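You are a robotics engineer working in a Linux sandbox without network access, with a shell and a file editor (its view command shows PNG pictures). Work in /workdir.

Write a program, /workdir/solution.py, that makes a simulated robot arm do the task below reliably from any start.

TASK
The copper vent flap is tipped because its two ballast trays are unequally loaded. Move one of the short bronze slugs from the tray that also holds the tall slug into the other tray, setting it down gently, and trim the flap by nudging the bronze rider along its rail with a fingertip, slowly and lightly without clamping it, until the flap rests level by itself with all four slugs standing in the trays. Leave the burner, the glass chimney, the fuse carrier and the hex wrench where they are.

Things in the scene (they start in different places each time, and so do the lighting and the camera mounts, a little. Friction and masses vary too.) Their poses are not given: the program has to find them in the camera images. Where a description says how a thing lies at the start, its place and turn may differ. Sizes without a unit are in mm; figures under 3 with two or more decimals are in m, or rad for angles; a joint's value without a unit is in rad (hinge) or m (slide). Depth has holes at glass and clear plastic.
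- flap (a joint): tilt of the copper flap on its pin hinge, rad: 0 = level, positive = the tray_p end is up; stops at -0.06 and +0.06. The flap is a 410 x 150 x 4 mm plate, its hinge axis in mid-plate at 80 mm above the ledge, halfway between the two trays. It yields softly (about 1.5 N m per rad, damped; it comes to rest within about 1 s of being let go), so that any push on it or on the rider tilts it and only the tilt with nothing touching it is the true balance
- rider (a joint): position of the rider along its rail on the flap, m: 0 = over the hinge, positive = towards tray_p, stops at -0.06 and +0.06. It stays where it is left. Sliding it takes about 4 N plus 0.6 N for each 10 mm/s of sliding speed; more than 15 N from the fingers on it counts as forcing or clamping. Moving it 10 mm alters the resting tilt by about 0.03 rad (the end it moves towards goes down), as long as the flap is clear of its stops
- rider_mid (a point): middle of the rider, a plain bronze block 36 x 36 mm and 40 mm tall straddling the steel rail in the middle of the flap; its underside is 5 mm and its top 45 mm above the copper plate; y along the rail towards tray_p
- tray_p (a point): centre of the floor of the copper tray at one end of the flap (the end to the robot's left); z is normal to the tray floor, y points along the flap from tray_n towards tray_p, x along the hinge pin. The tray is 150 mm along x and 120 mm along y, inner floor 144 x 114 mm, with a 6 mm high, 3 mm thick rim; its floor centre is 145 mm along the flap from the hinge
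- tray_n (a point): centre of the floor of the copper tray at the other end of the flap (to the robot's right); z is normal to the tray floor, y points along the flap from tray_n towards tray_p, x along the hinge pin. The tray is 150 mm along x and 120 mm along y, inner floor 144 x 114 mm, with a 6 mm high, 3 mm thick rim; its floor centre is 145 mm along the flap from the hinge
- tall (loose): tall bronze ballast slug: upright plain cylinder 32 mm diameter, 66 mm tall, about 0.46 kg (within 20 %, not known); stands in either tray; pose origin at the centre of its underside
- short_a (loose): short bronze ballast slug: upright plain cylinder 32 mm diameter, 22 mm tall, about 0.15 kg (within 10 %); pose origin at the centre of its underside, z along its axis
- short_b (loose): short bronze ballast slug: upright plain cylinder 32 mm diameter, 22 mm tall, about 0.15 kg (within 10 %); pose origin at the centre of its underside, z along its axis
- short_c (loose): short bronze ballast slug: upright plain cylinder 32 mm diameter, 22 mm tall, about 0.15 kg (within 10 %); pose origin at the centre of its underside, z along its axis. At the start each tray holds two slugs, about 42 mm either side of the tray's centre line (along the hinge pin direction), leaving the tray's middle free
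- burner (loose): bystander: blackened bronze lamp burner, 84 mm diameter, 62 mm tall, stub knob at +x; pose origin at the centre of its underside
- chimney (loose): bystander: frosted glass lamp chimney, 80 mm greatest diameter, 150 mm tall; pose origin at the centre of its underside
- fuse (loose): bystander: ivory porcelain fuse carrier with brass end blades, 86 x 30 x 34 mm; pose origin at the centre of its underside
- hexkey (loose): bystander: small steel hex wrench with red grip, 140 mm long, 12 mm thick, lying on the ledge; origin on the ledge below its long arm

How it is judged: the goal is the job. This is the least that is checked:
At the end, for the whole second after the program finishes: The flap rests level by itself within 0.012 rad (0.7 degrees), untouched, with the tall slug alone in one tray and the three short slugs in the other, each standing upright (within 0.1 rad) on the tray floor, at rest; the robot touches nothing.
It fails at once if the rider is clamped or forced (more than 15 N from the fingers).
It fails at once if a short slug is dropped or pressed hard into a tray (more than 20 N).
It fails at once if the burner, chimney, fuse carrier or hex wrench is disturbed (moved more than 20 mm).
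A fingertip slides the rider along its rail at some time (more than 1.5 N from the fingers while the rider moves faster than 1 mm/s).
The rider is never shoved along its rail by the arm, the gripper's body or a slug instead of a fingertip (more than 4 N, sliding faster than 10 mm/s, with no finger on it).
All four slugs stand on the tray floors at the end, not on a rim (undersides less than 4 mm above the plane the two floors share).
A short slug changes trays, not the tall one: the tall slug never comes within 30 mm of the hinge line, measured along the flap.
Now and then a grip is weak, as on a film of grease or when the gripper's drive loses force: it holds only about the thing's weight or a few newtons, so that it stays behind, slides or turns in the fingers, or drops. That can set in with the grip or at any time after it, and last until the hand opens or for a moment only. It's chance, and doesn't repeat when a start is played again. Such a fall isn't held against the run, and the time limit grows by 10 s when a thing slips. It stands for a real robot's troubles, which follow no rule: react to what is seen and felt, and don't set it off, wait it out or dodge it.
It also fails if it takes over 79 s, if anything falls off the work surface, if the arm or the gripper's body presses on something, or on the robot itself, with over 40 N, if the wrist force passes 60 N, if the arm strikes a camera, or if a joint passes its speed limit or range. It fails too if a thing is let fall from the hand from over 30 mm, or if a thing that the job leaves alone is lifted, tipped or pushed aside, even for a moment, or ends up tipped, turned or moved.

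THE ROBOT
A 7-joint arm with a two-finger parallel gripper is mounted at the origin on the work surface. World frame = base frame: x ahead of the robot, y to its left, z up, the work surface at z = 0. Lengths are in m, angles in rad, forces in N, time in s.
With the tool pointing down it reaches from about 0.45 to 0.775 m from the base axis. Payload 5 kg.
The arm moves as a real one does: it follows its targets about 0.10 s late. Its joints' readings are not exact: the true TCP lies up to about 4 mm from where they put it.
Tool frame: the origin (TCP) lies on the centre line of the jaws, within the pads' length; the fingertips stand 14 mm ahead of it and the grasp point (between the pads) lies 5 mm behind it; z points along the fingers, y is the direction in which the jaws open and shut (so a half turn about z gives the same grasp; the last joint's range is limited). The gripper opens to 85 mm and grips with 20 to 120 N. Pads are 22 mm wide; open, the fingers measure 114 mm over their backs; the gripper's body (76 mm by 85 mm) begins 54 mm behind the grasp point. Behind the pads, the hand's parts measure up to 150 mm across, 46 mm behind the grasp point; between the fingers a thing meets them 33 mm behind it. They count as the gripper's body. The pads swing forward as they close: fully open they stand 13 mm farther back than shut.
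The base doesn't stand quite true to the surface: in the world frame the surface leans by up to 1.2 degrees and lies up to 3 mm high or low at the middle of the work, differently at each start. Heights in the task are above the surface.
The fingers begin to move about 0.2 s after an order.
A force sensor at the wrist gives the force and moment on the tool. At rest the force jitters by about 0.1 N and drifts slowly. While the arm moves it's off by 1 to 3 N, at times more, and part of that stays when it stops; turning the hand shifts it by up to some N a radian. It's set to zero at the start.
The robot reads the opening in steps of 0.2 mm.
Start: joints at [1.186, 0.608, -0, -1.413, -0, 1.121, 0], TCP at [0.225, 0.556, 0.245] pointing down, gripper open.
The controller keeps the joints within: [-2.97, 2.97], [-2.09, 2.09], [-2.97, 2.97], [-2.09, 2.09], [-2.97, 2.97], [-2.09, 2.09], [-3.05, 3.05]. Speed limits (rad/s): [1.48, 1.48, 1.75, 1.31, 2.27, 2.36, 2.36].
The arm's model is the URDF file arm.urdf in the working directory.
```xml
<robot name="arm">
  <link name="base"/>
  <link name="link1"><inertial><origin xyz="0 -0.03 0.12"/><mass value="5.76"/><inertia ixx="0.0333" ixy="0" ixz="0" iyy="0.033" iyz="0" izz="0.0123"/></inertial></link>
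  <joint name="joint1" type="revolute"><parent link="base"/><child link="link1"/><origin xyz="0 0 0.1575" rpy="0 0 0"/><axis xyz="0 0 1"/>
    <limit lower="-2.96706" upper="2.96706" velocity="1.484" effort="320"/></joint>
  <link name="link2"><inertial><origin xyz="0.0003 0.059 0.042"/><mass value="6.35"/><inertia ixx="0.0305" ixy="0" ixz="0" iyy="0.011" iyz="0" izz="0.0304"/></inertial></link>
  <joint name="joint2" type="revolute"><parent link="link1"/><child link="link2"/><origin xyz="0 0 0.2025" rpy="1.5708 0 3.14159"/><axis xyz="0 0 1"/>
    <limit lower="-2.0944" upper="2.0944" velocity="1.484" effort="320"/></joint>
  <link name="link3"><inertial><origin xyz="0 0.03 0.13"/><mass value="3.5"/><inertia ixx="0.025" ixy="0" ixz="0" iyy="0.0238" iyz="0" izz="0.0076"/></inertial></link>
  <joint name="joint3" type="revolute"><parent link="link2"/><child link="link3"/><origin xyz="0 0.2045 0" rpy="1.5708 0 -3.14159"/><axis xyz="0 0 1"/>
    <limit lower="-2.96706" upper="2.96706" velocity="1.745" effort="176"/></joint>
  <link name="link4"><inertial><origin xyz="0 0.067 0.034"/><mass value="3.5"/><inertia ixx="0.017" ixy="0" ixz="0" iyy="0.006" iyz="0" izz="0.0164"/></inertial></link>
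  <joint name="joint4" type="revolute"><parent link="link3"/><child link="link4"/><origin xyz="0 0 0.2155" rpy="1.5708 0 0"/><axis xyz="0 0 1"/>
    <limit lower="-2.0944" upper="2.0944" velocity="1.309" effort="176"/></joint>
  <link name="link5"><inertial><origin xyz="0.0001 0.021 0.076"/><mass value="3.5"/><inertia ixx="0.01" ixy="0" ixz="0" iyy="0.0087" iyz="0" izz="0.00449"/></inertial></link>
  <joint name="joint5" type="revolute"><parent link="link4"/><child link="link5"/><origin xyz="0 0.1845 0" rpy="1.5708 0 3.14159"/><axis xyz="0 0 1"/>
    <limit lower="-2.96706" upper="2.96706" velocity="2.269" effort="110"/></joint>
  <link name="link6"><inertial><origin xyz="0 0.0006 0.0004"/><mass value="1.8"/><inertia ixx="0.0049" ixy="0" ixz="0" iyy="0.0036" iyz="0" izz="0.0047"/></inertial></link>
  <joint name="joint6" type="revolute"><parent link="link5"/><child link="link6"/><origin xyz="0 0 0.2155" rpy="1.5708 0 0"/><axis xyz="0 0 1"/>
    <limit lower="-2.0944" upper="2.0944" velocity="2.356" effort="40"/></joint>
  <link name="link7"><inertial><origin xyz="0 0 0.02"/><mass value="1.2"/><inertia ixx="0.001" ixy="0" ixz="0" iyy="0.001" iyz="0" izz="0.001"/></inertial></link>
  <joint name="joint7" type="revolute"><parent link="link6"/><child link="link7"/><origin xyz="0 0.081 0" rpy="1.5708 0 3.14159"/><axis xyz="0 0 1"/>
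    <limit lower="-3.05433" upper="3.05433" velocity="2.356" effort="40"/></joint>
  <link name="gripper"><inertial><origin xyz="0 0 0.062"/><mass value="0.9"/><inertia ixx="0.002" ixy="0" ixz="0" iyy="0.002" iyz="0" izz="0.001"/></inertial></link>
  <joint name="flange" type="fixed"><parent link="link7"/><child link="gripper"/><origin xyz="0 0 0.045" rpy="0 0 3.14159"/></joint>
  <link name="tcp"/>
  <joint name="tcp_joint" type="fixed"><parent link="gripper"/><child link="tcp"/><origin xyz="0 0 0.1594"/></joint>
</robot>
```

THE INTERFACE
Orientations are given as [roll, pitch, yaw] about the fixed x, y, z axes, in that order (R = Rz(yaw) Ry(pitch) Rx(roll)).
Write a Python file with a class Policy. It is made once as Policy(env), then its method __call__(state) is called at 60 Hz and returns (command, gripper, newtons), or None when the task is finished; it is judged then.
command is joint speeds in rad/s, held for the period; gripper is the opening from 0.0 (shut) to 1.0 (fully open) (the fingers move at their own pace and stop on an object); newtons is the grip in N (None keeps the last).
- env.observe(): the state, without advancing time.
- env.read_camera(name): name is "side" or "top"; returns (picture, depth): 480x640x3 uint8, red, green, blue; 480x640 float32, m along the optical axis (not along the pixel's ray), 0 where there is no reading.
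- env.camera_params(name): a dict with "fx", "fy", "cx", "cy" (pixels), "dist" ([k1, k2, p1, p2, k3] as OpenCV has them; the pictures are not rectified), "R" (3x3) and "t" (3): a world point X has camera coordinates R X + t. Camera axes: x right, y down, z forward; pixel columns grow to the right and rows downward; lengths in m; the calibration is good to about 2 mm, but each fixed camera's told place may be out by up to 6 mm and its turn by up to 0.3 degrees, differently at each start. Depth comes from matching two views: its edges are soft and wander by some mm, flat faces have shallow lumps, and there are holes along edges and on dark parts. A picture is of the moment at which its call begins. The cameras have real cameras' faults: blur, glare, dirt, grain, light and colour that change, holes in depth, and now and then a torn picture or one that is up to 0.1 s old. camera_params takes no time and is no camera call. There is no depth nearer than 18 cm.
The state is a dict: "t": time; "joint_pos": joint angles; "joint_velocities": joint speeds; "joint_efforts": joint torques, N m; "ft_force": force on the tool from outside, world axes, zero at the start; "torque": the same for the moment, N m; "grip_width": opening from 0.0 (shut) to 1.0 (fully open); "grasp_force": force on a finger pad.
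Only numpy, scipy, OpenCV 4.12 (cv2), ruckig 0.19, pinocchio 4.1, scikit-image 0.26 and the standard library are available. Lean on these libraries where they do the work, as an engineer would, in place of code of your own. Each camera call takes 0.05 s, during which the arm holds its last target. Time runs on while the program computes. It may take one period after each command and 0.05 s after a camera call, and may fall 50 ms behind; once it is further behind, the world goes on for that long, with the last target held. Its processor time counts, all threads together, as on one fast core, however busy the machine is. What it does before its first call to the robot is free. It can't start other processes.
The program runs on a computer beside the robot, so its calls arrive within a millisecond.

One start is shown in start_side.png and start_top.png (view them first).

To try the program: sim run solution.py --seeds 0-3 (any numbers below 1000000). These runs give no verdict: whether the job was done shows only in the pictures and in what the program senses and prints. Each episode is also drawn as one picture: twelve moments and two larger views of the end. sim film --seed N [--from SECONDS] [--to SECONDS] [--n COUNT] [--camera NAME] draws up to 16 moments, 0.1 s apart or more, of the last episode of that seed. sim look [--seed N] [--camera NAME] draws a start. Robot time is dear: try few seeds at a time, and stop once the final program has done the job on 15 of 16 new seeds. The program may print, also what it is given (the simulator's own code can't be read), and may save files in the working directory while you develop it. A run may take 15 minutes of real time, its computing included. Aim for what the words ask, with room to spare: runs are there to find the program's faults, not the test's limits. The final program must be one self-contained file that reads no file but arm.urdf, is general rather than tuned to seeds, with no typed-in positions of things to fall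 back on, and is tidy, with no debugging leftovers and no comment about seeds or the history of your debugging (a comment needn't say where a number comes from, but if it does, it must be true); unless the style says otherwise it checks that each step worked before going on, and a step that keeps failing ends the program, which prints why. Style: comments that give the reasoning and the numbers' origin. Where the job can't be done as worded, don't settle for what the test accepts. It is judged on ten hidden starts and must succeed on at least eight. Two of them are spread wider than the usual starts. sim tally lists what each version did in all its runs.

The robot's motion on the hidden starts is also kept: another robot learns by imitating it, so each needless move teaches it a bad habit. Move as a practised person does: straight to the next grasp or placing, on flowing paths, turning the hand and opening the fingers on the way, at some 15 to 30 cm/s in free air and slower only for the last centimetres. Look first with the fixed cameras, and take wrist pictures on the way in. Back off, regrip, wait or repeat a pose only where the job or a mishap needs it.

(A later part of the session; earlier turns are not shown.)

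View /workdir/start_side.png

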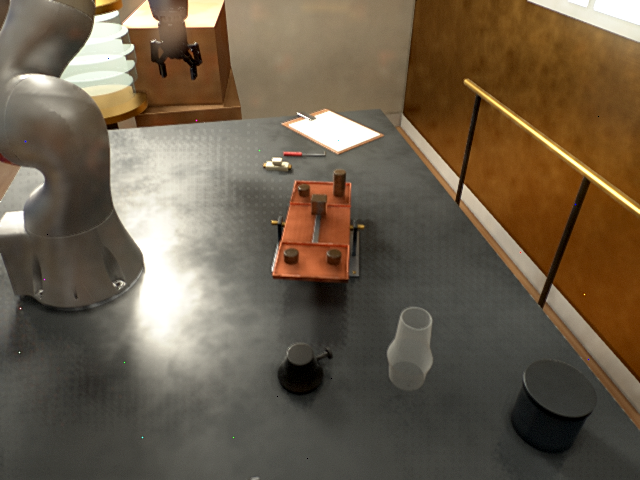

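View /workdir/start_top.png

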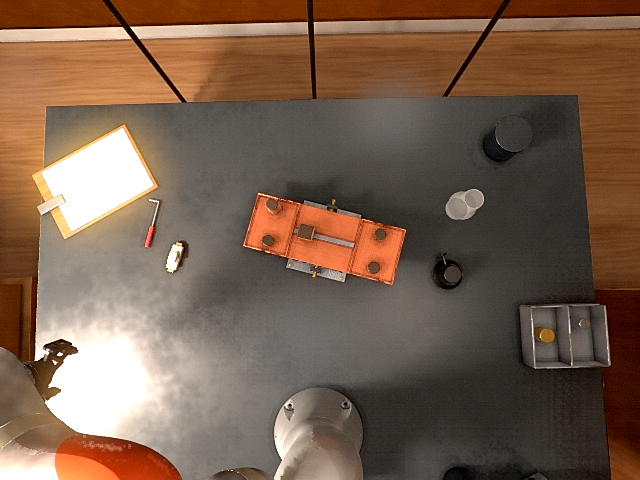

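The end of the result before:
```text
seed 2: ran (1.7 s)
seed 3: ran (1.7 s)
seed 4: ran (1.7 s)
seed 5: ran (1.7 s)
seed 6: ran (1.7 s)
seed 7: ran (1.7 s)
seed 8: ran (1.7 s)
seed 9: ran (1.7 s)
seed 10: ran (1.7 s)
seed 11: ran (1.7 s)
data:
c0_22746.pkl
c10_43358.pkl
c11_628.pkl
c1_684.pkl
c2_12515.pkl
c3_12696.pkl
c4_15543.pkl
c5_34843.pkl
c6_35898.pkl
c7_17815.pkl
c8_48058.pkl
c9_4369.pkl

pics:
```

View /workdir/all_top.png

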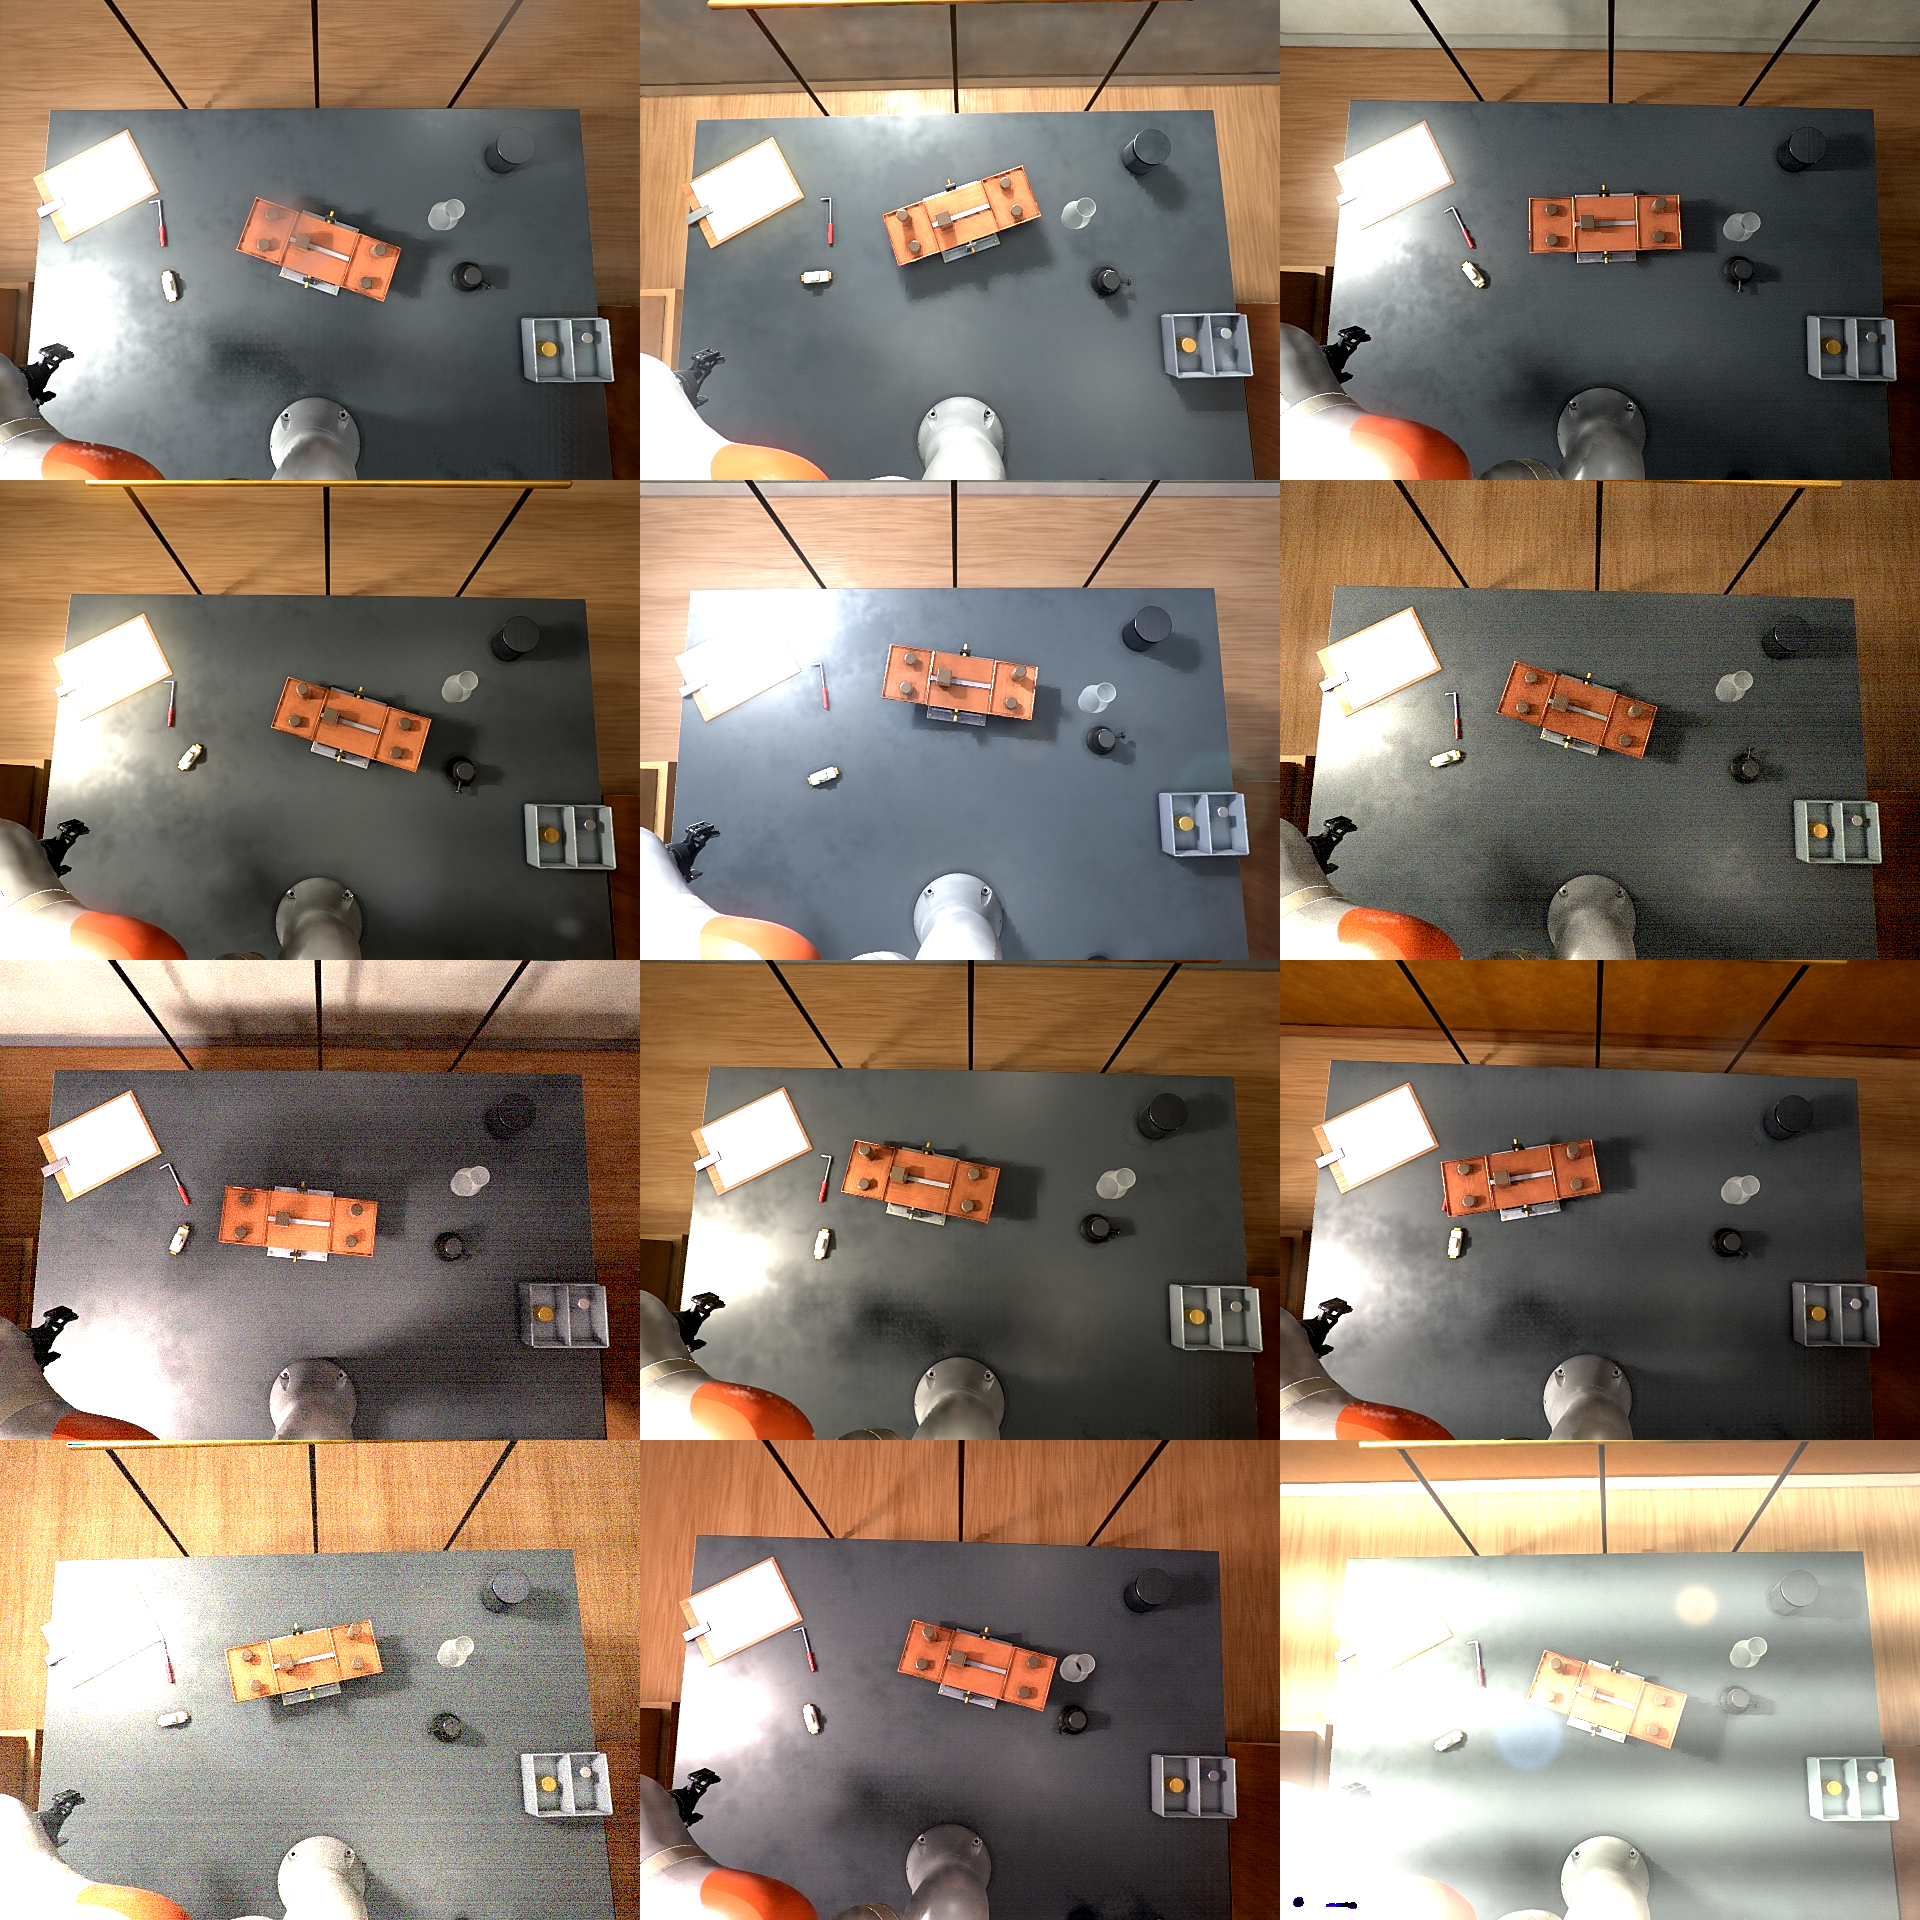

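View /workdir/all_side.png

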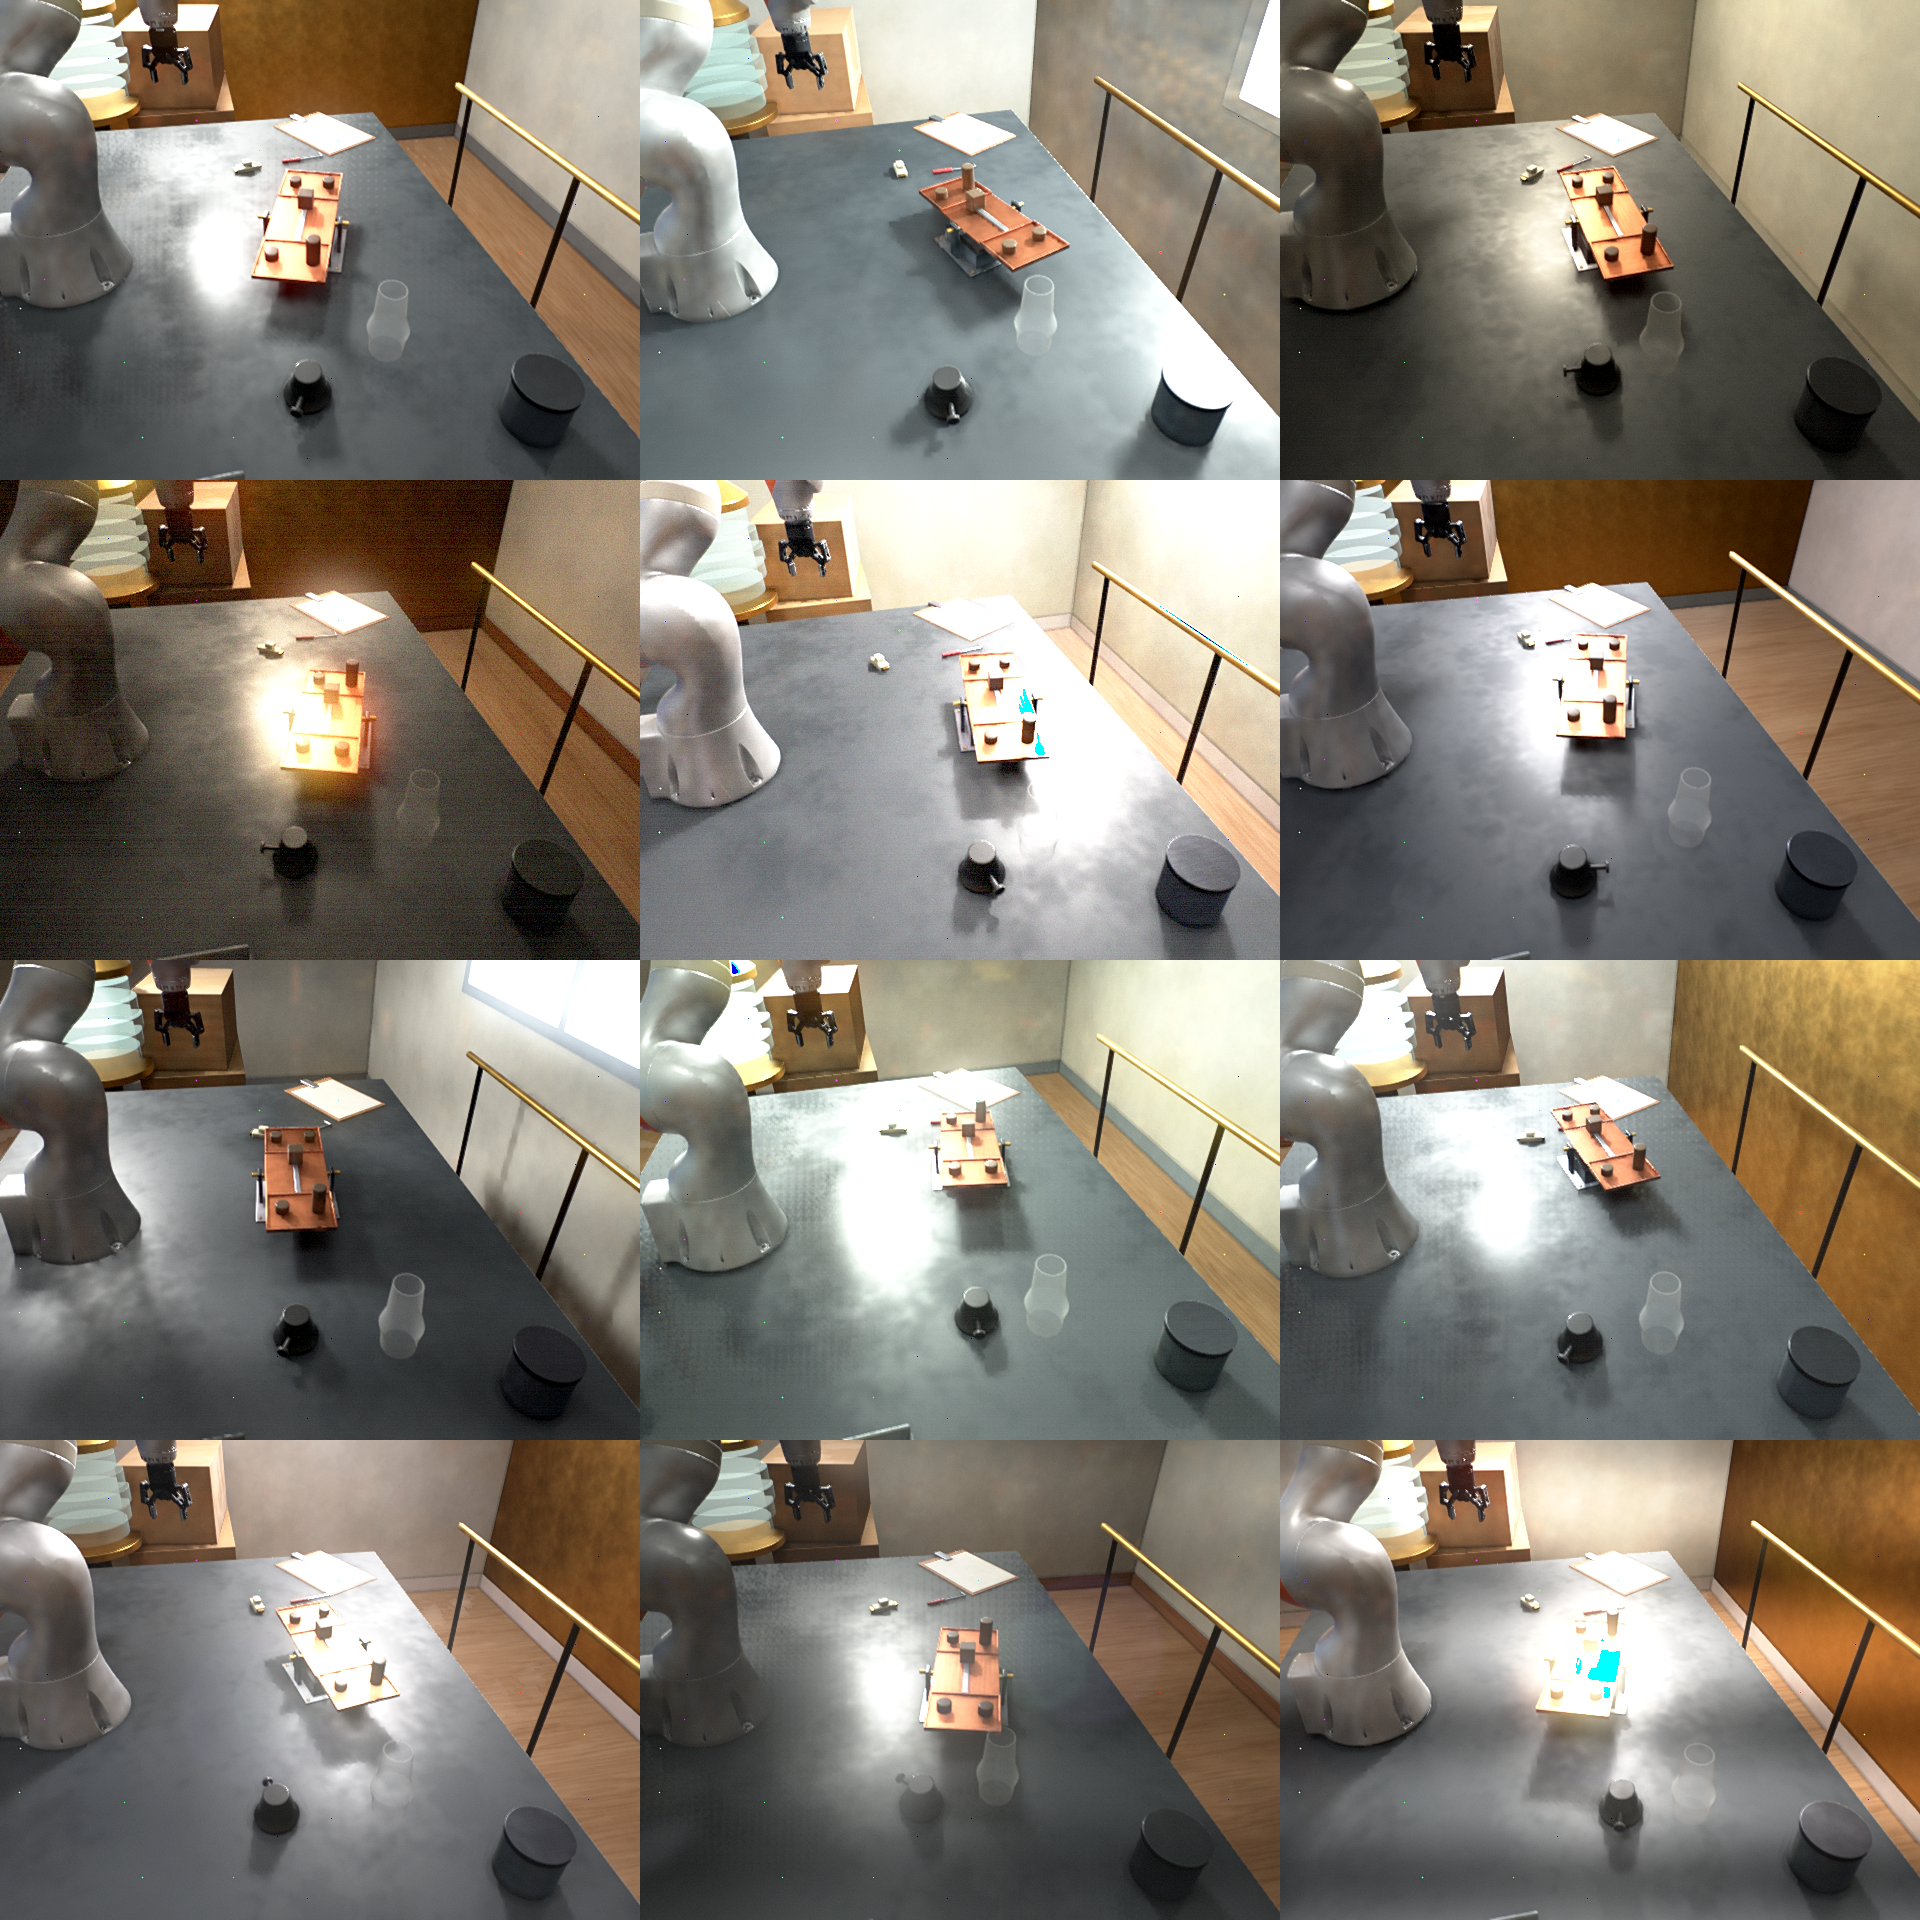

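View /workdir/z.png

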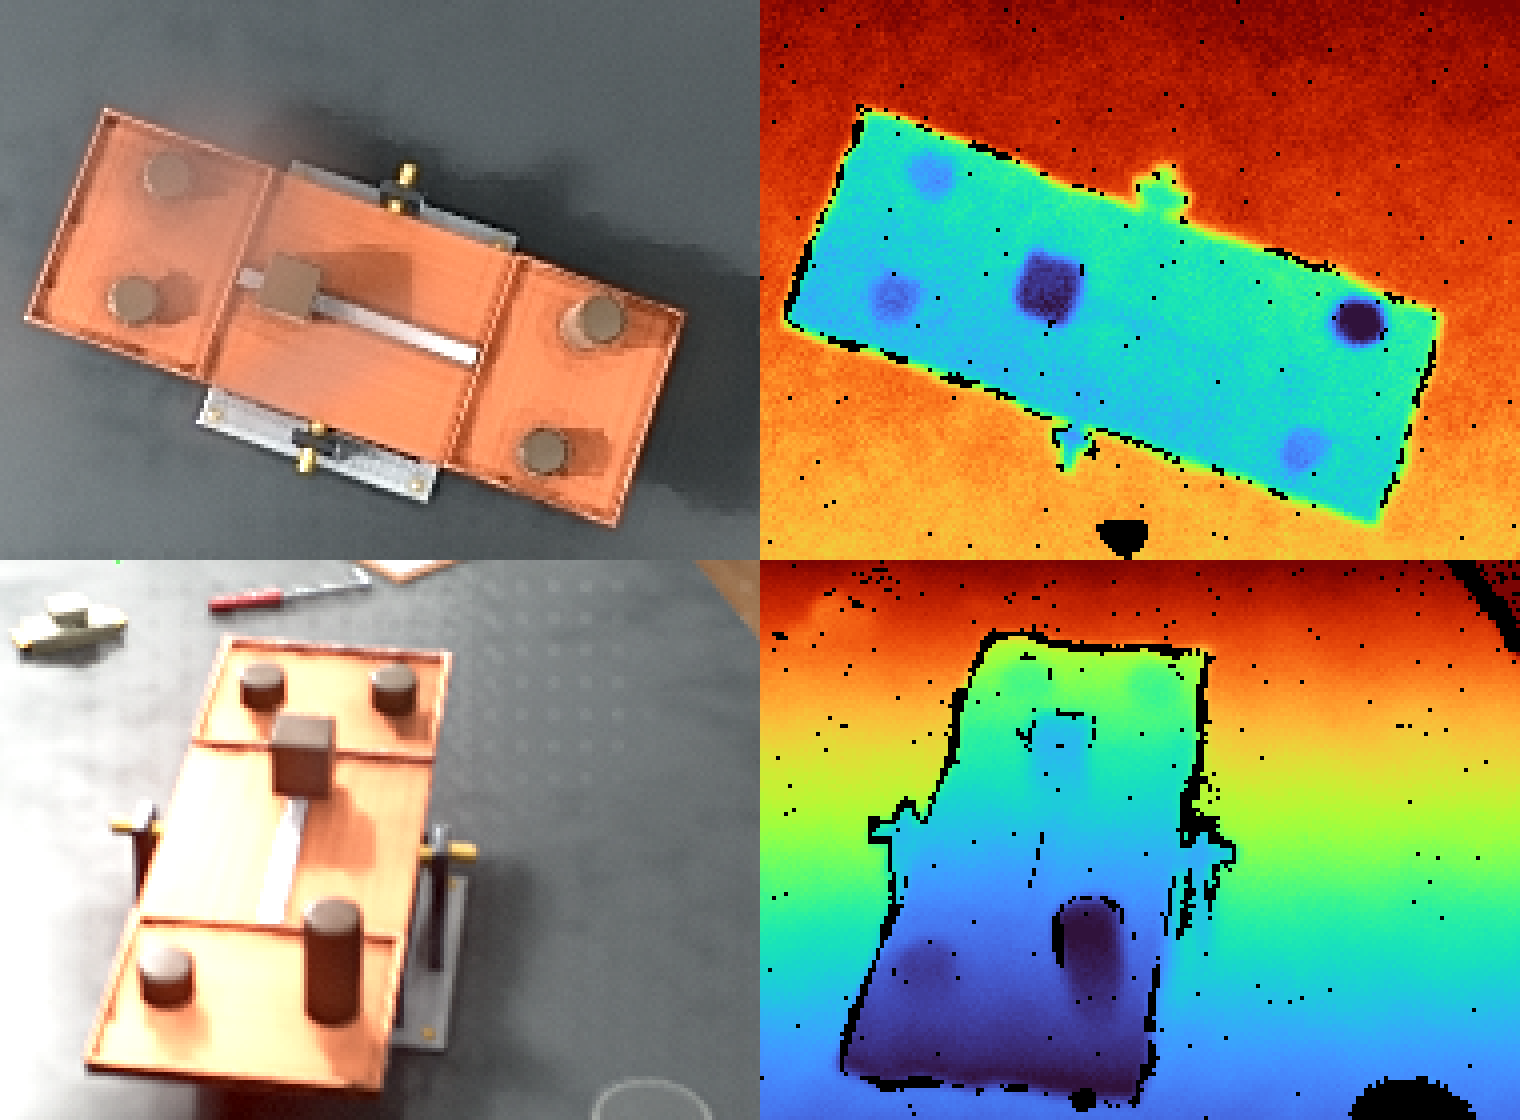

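```bash
cd /workdir; cat > an.py <<'E'
import pickle,glob,numpy as np,cv2
from scipy import ndimage as ni
np.set_printoptions(precision=4,suppress=True,linewidth=170)
fs=sorted(glob.glob('data/c*.pkl'),key=lambda f:int(f.split('/c')[1].split('_')[0]))
D=[pickle.load(open(f,'rb')) for f in fs]
def cloud(p,z):
    K=np.array([[p['fx'],0,p['cx']],[0,p['fy'],p['cy']],[0,0,1]])
    u,v=np.meshgrid(np.arange(640.),np.arange(480.))
    r=cv2.undistortPoints(np.stack([u,v],-1).reshape(-1,1,2),K,p['dist']).reshape(480,640,2)
    r=np.dstack([r,np.ones((480,640))])
    X=(r*z[...,None]-p['t'])@p['R'];X[z==0]=np.nan
    return X
def plane(P,tols=(.02,.008,.005,.004)):
    A=np.c_[P[:,:2],np.ones(len(P))];c=np.array([0,0,np.median(P[:,2])])
    for t in tols:
        m=abs(A@c-P[:,2])<t;c=np.linalg.lstsq(A[m],P[m,2],rcond=None)[0]
    return c,(A@c-P[:,2])[m].std()
tiles={'top':[],'side':[]}
if __name__=='__main__':
  for k,d in enumerate(D):
    for n in('top','side'):
        res=[]
        for im,z in d[n]:
            X=cloud(d['par'][n],z)
            roi=(X[...,0]>.3)&(X[...,0]<.85)&(abs(X[...,1])<.4)
            c,s=plane(X[roi&(abs(X[...,2])<.03)])
            h=X[...,2]-X[...,0]*c[0]-X[...,1]*c[1]-c[2]
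            if n=='top':
                m=roi&(h>.05)&(h<.18);m=ni.binary_opening(ni.binary_closing(m),iterations=1)
                l,_=ni.label(m);m=l==np.argmax(np.bincount(l.ravel())[1:])+1;m&=np.isfinite(h)
                (cx,cy),(w,hh),a=cv2.minAreaRect(X[ni.binary_opening(m,np.ones((15,15)))][:,:2].astype('f4'))
                a=np.radians(a if w<hh else a-90);a=(a+np.pi/2)%np.pi-np.pi/2
                ex=np.array([np.cos(a),np.sin(a)]);ey=np.array([-ex[1],ex[0]])
            u=(X[...,:2]-[cx,cy])@ex;v=(X[...,:2]-[cx,cy])@ey
            m=(abs(u)<.062)&(abs(v)<.19)&(h>.05)&(abs(u)>.012)
            P=np.c_[u[m],v[m],h[m]];f,sf=plane(P,(.02,.008,.005,.003,.003))
            res.append(f)
        res=np.array(res)
        print(k,n,'tab',c,'%.4f'%s,'ctr %.3f %.3f %.3f'%(cx,cy,a),'tilt',res[:,1],'roll %.4f h %.4f sd %.4f'%(f[0],f[2],sf))
        r=h-(f[0]*u+f[1]*v+f[2]);m=(abs(u)<.1)&(abs(v)<.23)
        r=np.where(m&(h>.04),r,np.where(np.isfinite(h),h,np.nan))
        vv=cv2.applyColorMap(np.clip(np.nan_to_num(r)/.012*255+128,0,255).astype('u1'),cv2.COLORMAP_TURBO);vv[~np.isfinite(r)]=0
        tiles[n].append(cv2.resize(vv[110:330,160:460],None,fx=2,fy=2,interpolation=0))
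  for n in tiles: cv2.imwrite(f'r_{n}.png',np.vstack([np.hstack(tiles[n][i:i+3]) for i in range(0,12,3)]))
E
python3 an.py
```

View /workdir/r_top.png

View /workdir/r_side.png

```text
0 top tab [-0.0006  0.0125  0.0034] 0.0021 ctr 0.527 -0.012 -0.356 tilt [0.061  0.0598 0.0585 0.0588] roll -0.0016 h 0.0825 sd 0.0016
0 side tab [-0.006   0.0123  0.0069] 0.0019 ctr 0.527 -0.012 -0.356 tilt [0.0608 0.0601 0.0606 0.0684] roll -0.0026 h 0.0835 sd 0.0016
1 top tab [-0.017   0.0041  0.0118] 0.0021 ctr 0.617 -0.007 0.323 tilt [-0.0577 -0.057  -0.0586 -0.0572] roll 0.0008 h 0.0824 sd 0.0016
1 side tab [-0.02   -0.0009  0.0056] 0.0019 ctr 0.617 -0.007 0.323 tilt [-0.0549 -0.0613 -0.0577 -0.0586] roll 0.0070 h 0.0823 sd 0.0015
2 top tab [ 0.019   0.0015 -0.0096] 0.0021 ctr 0.572 0.000 0.026 tilt [0.0561 0.0574 0.0592 0.0624] roll 0.0030 h 0.0827 sd 0.0016
2 side tab [ 0.0208  0.0013 -0.0208] 0.0019 ctr 0.572 0.000 0.026 tilt [0.0525 0.0591 0.0609 0.0625] roll 0.0053 h 0.0820 sd 0.0015
3 top tab [-0.0158 -0.0041  0.0059] 0.0021 ctr 0.544 -0.077 -0.248 tilt [-0.0556 -0.0604 -0.0595 -0.0554] roll 0.0088 h 0.0821 sd 0.0016
3 side tab [-0.0143 -0.0022  0.0106] 0.0019 ctr 0.544 -0.077 -0.248 tilt [-0.0582 -0.0528 -0.0563 -0.0574] roll 0.0039 h 0.0829 sd 0.0015
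4 top tab [-0.0004  0.0174 -0.002 ] 0.0021 ctr 0.650 0.002 -0.172 tilt [0.0606 0.0633 0.0612 0.0634] roll -0.0040 h 0.0826 sd 0.0016
4 side tab [0.0003 0.0184 0.0021] 0.0018 ctr 0.650 0.002 -0.172 tilt [0.0566 0.0627 0.0682 0.0567] roll -0.0177 h 0.0842 sd 0.0016
5 top tab [0.0073 0.0149 0.0037] 0.0021 ctr 0.579 0.051 -0.307 tilt [0.0602 0.0612 0.0557 0.0569] roll -0.0028 h 0.0814 sd 0.0016
5 side tab [ 0.0072  0.0142 -0.0047] 0.0019 ctr 0.579 0.051 -0.307 tilt [0.0624 0.0627 0.0582 0.0606] roll -0.0040 h 0.0826 sd 0.0016
6 top tab [-0.0135 -0.0007  0.0088] 0.0021 ctr 0.496 0.039 -0.086 tilt [0.0594 0.0587 0.0588 0.0618] roll 0.0036 h 0.0824 sd 0.0016
6 side tab [-0.0119  0.0034  0.0067] 0.0019 ctr 0.496 0.039 -0.086 tilt [0.0614 0.0577 0.0587 0.059 ] roll 0.0123 h 0.0830 sd 0.0015
7 top tab [ 0.0128  0.0154 -0.0025] 0.0021 ctr 0.597 0.122 -0.185 tilt [-0.0633 -0.0567 -0.0639 -0.0609] roll -0.0076 h 0.0818 sd 0.0016
7 side tab [ 0.0092  0.017  -0.0035] 0.0019 ctr 0.597 0.122 -0.185 tilt [-0.0475 -0.0607 -0.0607 -0.0509] roll -0.0017 h 0.0837 sd 0.0015
8 top tab [-0.0077 -0.0022  0.0027] 0.0021 ctr 0.602 0.197 0.183 tilt [0.061  0.0607 0.0627 0.0587] roll 0.0013 h 0.0831 sd 0.0016
8 side tab [-0.01   -0.0036  0.0044] 0.0019 ctr 0.602 0.197 0.183 tilt [0.0532 0.0506 0.0506 0.0579] roll -0.0124 h 0.0833 sd 0.0016
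9 top tab [-0.0132 -0.0082  0.0085] 0.0021 ctr 0.611 0.053 0.154 tilt [0.0603 0.0604 0.0618 0.0615] roll -0.0073 h 0.0831 sd 0.0016
9 side tab [-0.0178 -0.0041  0.0074] 0.0019 ctr 0.611 0.053 0.154 tilt [0.06   0.0612 0.0597 0.0614] roll -0.0120 h 0.0835 sd 0.0015
10 top tab [-0.0152  0.011   0.0079] 0.0021 ctr 0.571 -0.065 -0.237 tilt [-0.0595 -0.0584 -0.0567 -0.0597] roll 0.0042 h 0.0827 sd 0.0016
10 side tab [-0.0175  0.0105  0.0143] 0.0019 ctr 0.571 -0.065 -0.237 tilt [-0.0531 -0.0491 -0.0494 -0.0515] roll -0.0005 h 0.0834 sd 0.0015
11 top tab [ 0.0034 -0.0077 -0.0022] 0.0021 ctr 0.490 -0.006 -0.280 tilt [-0.0586 -0.0601 -0.0601 -0.0612] roll -0.0090 h 0.0820 sd 0.0016
11 side tab [ 0.006  -0.0047 -0.0045] 0.0019 ctr 0.490 -0.006 -0.280 tilt [-0.0597 -0.0564 -0.0525 -0.0552] roll 0.0105 h 0.0830 sd 0.0015
```

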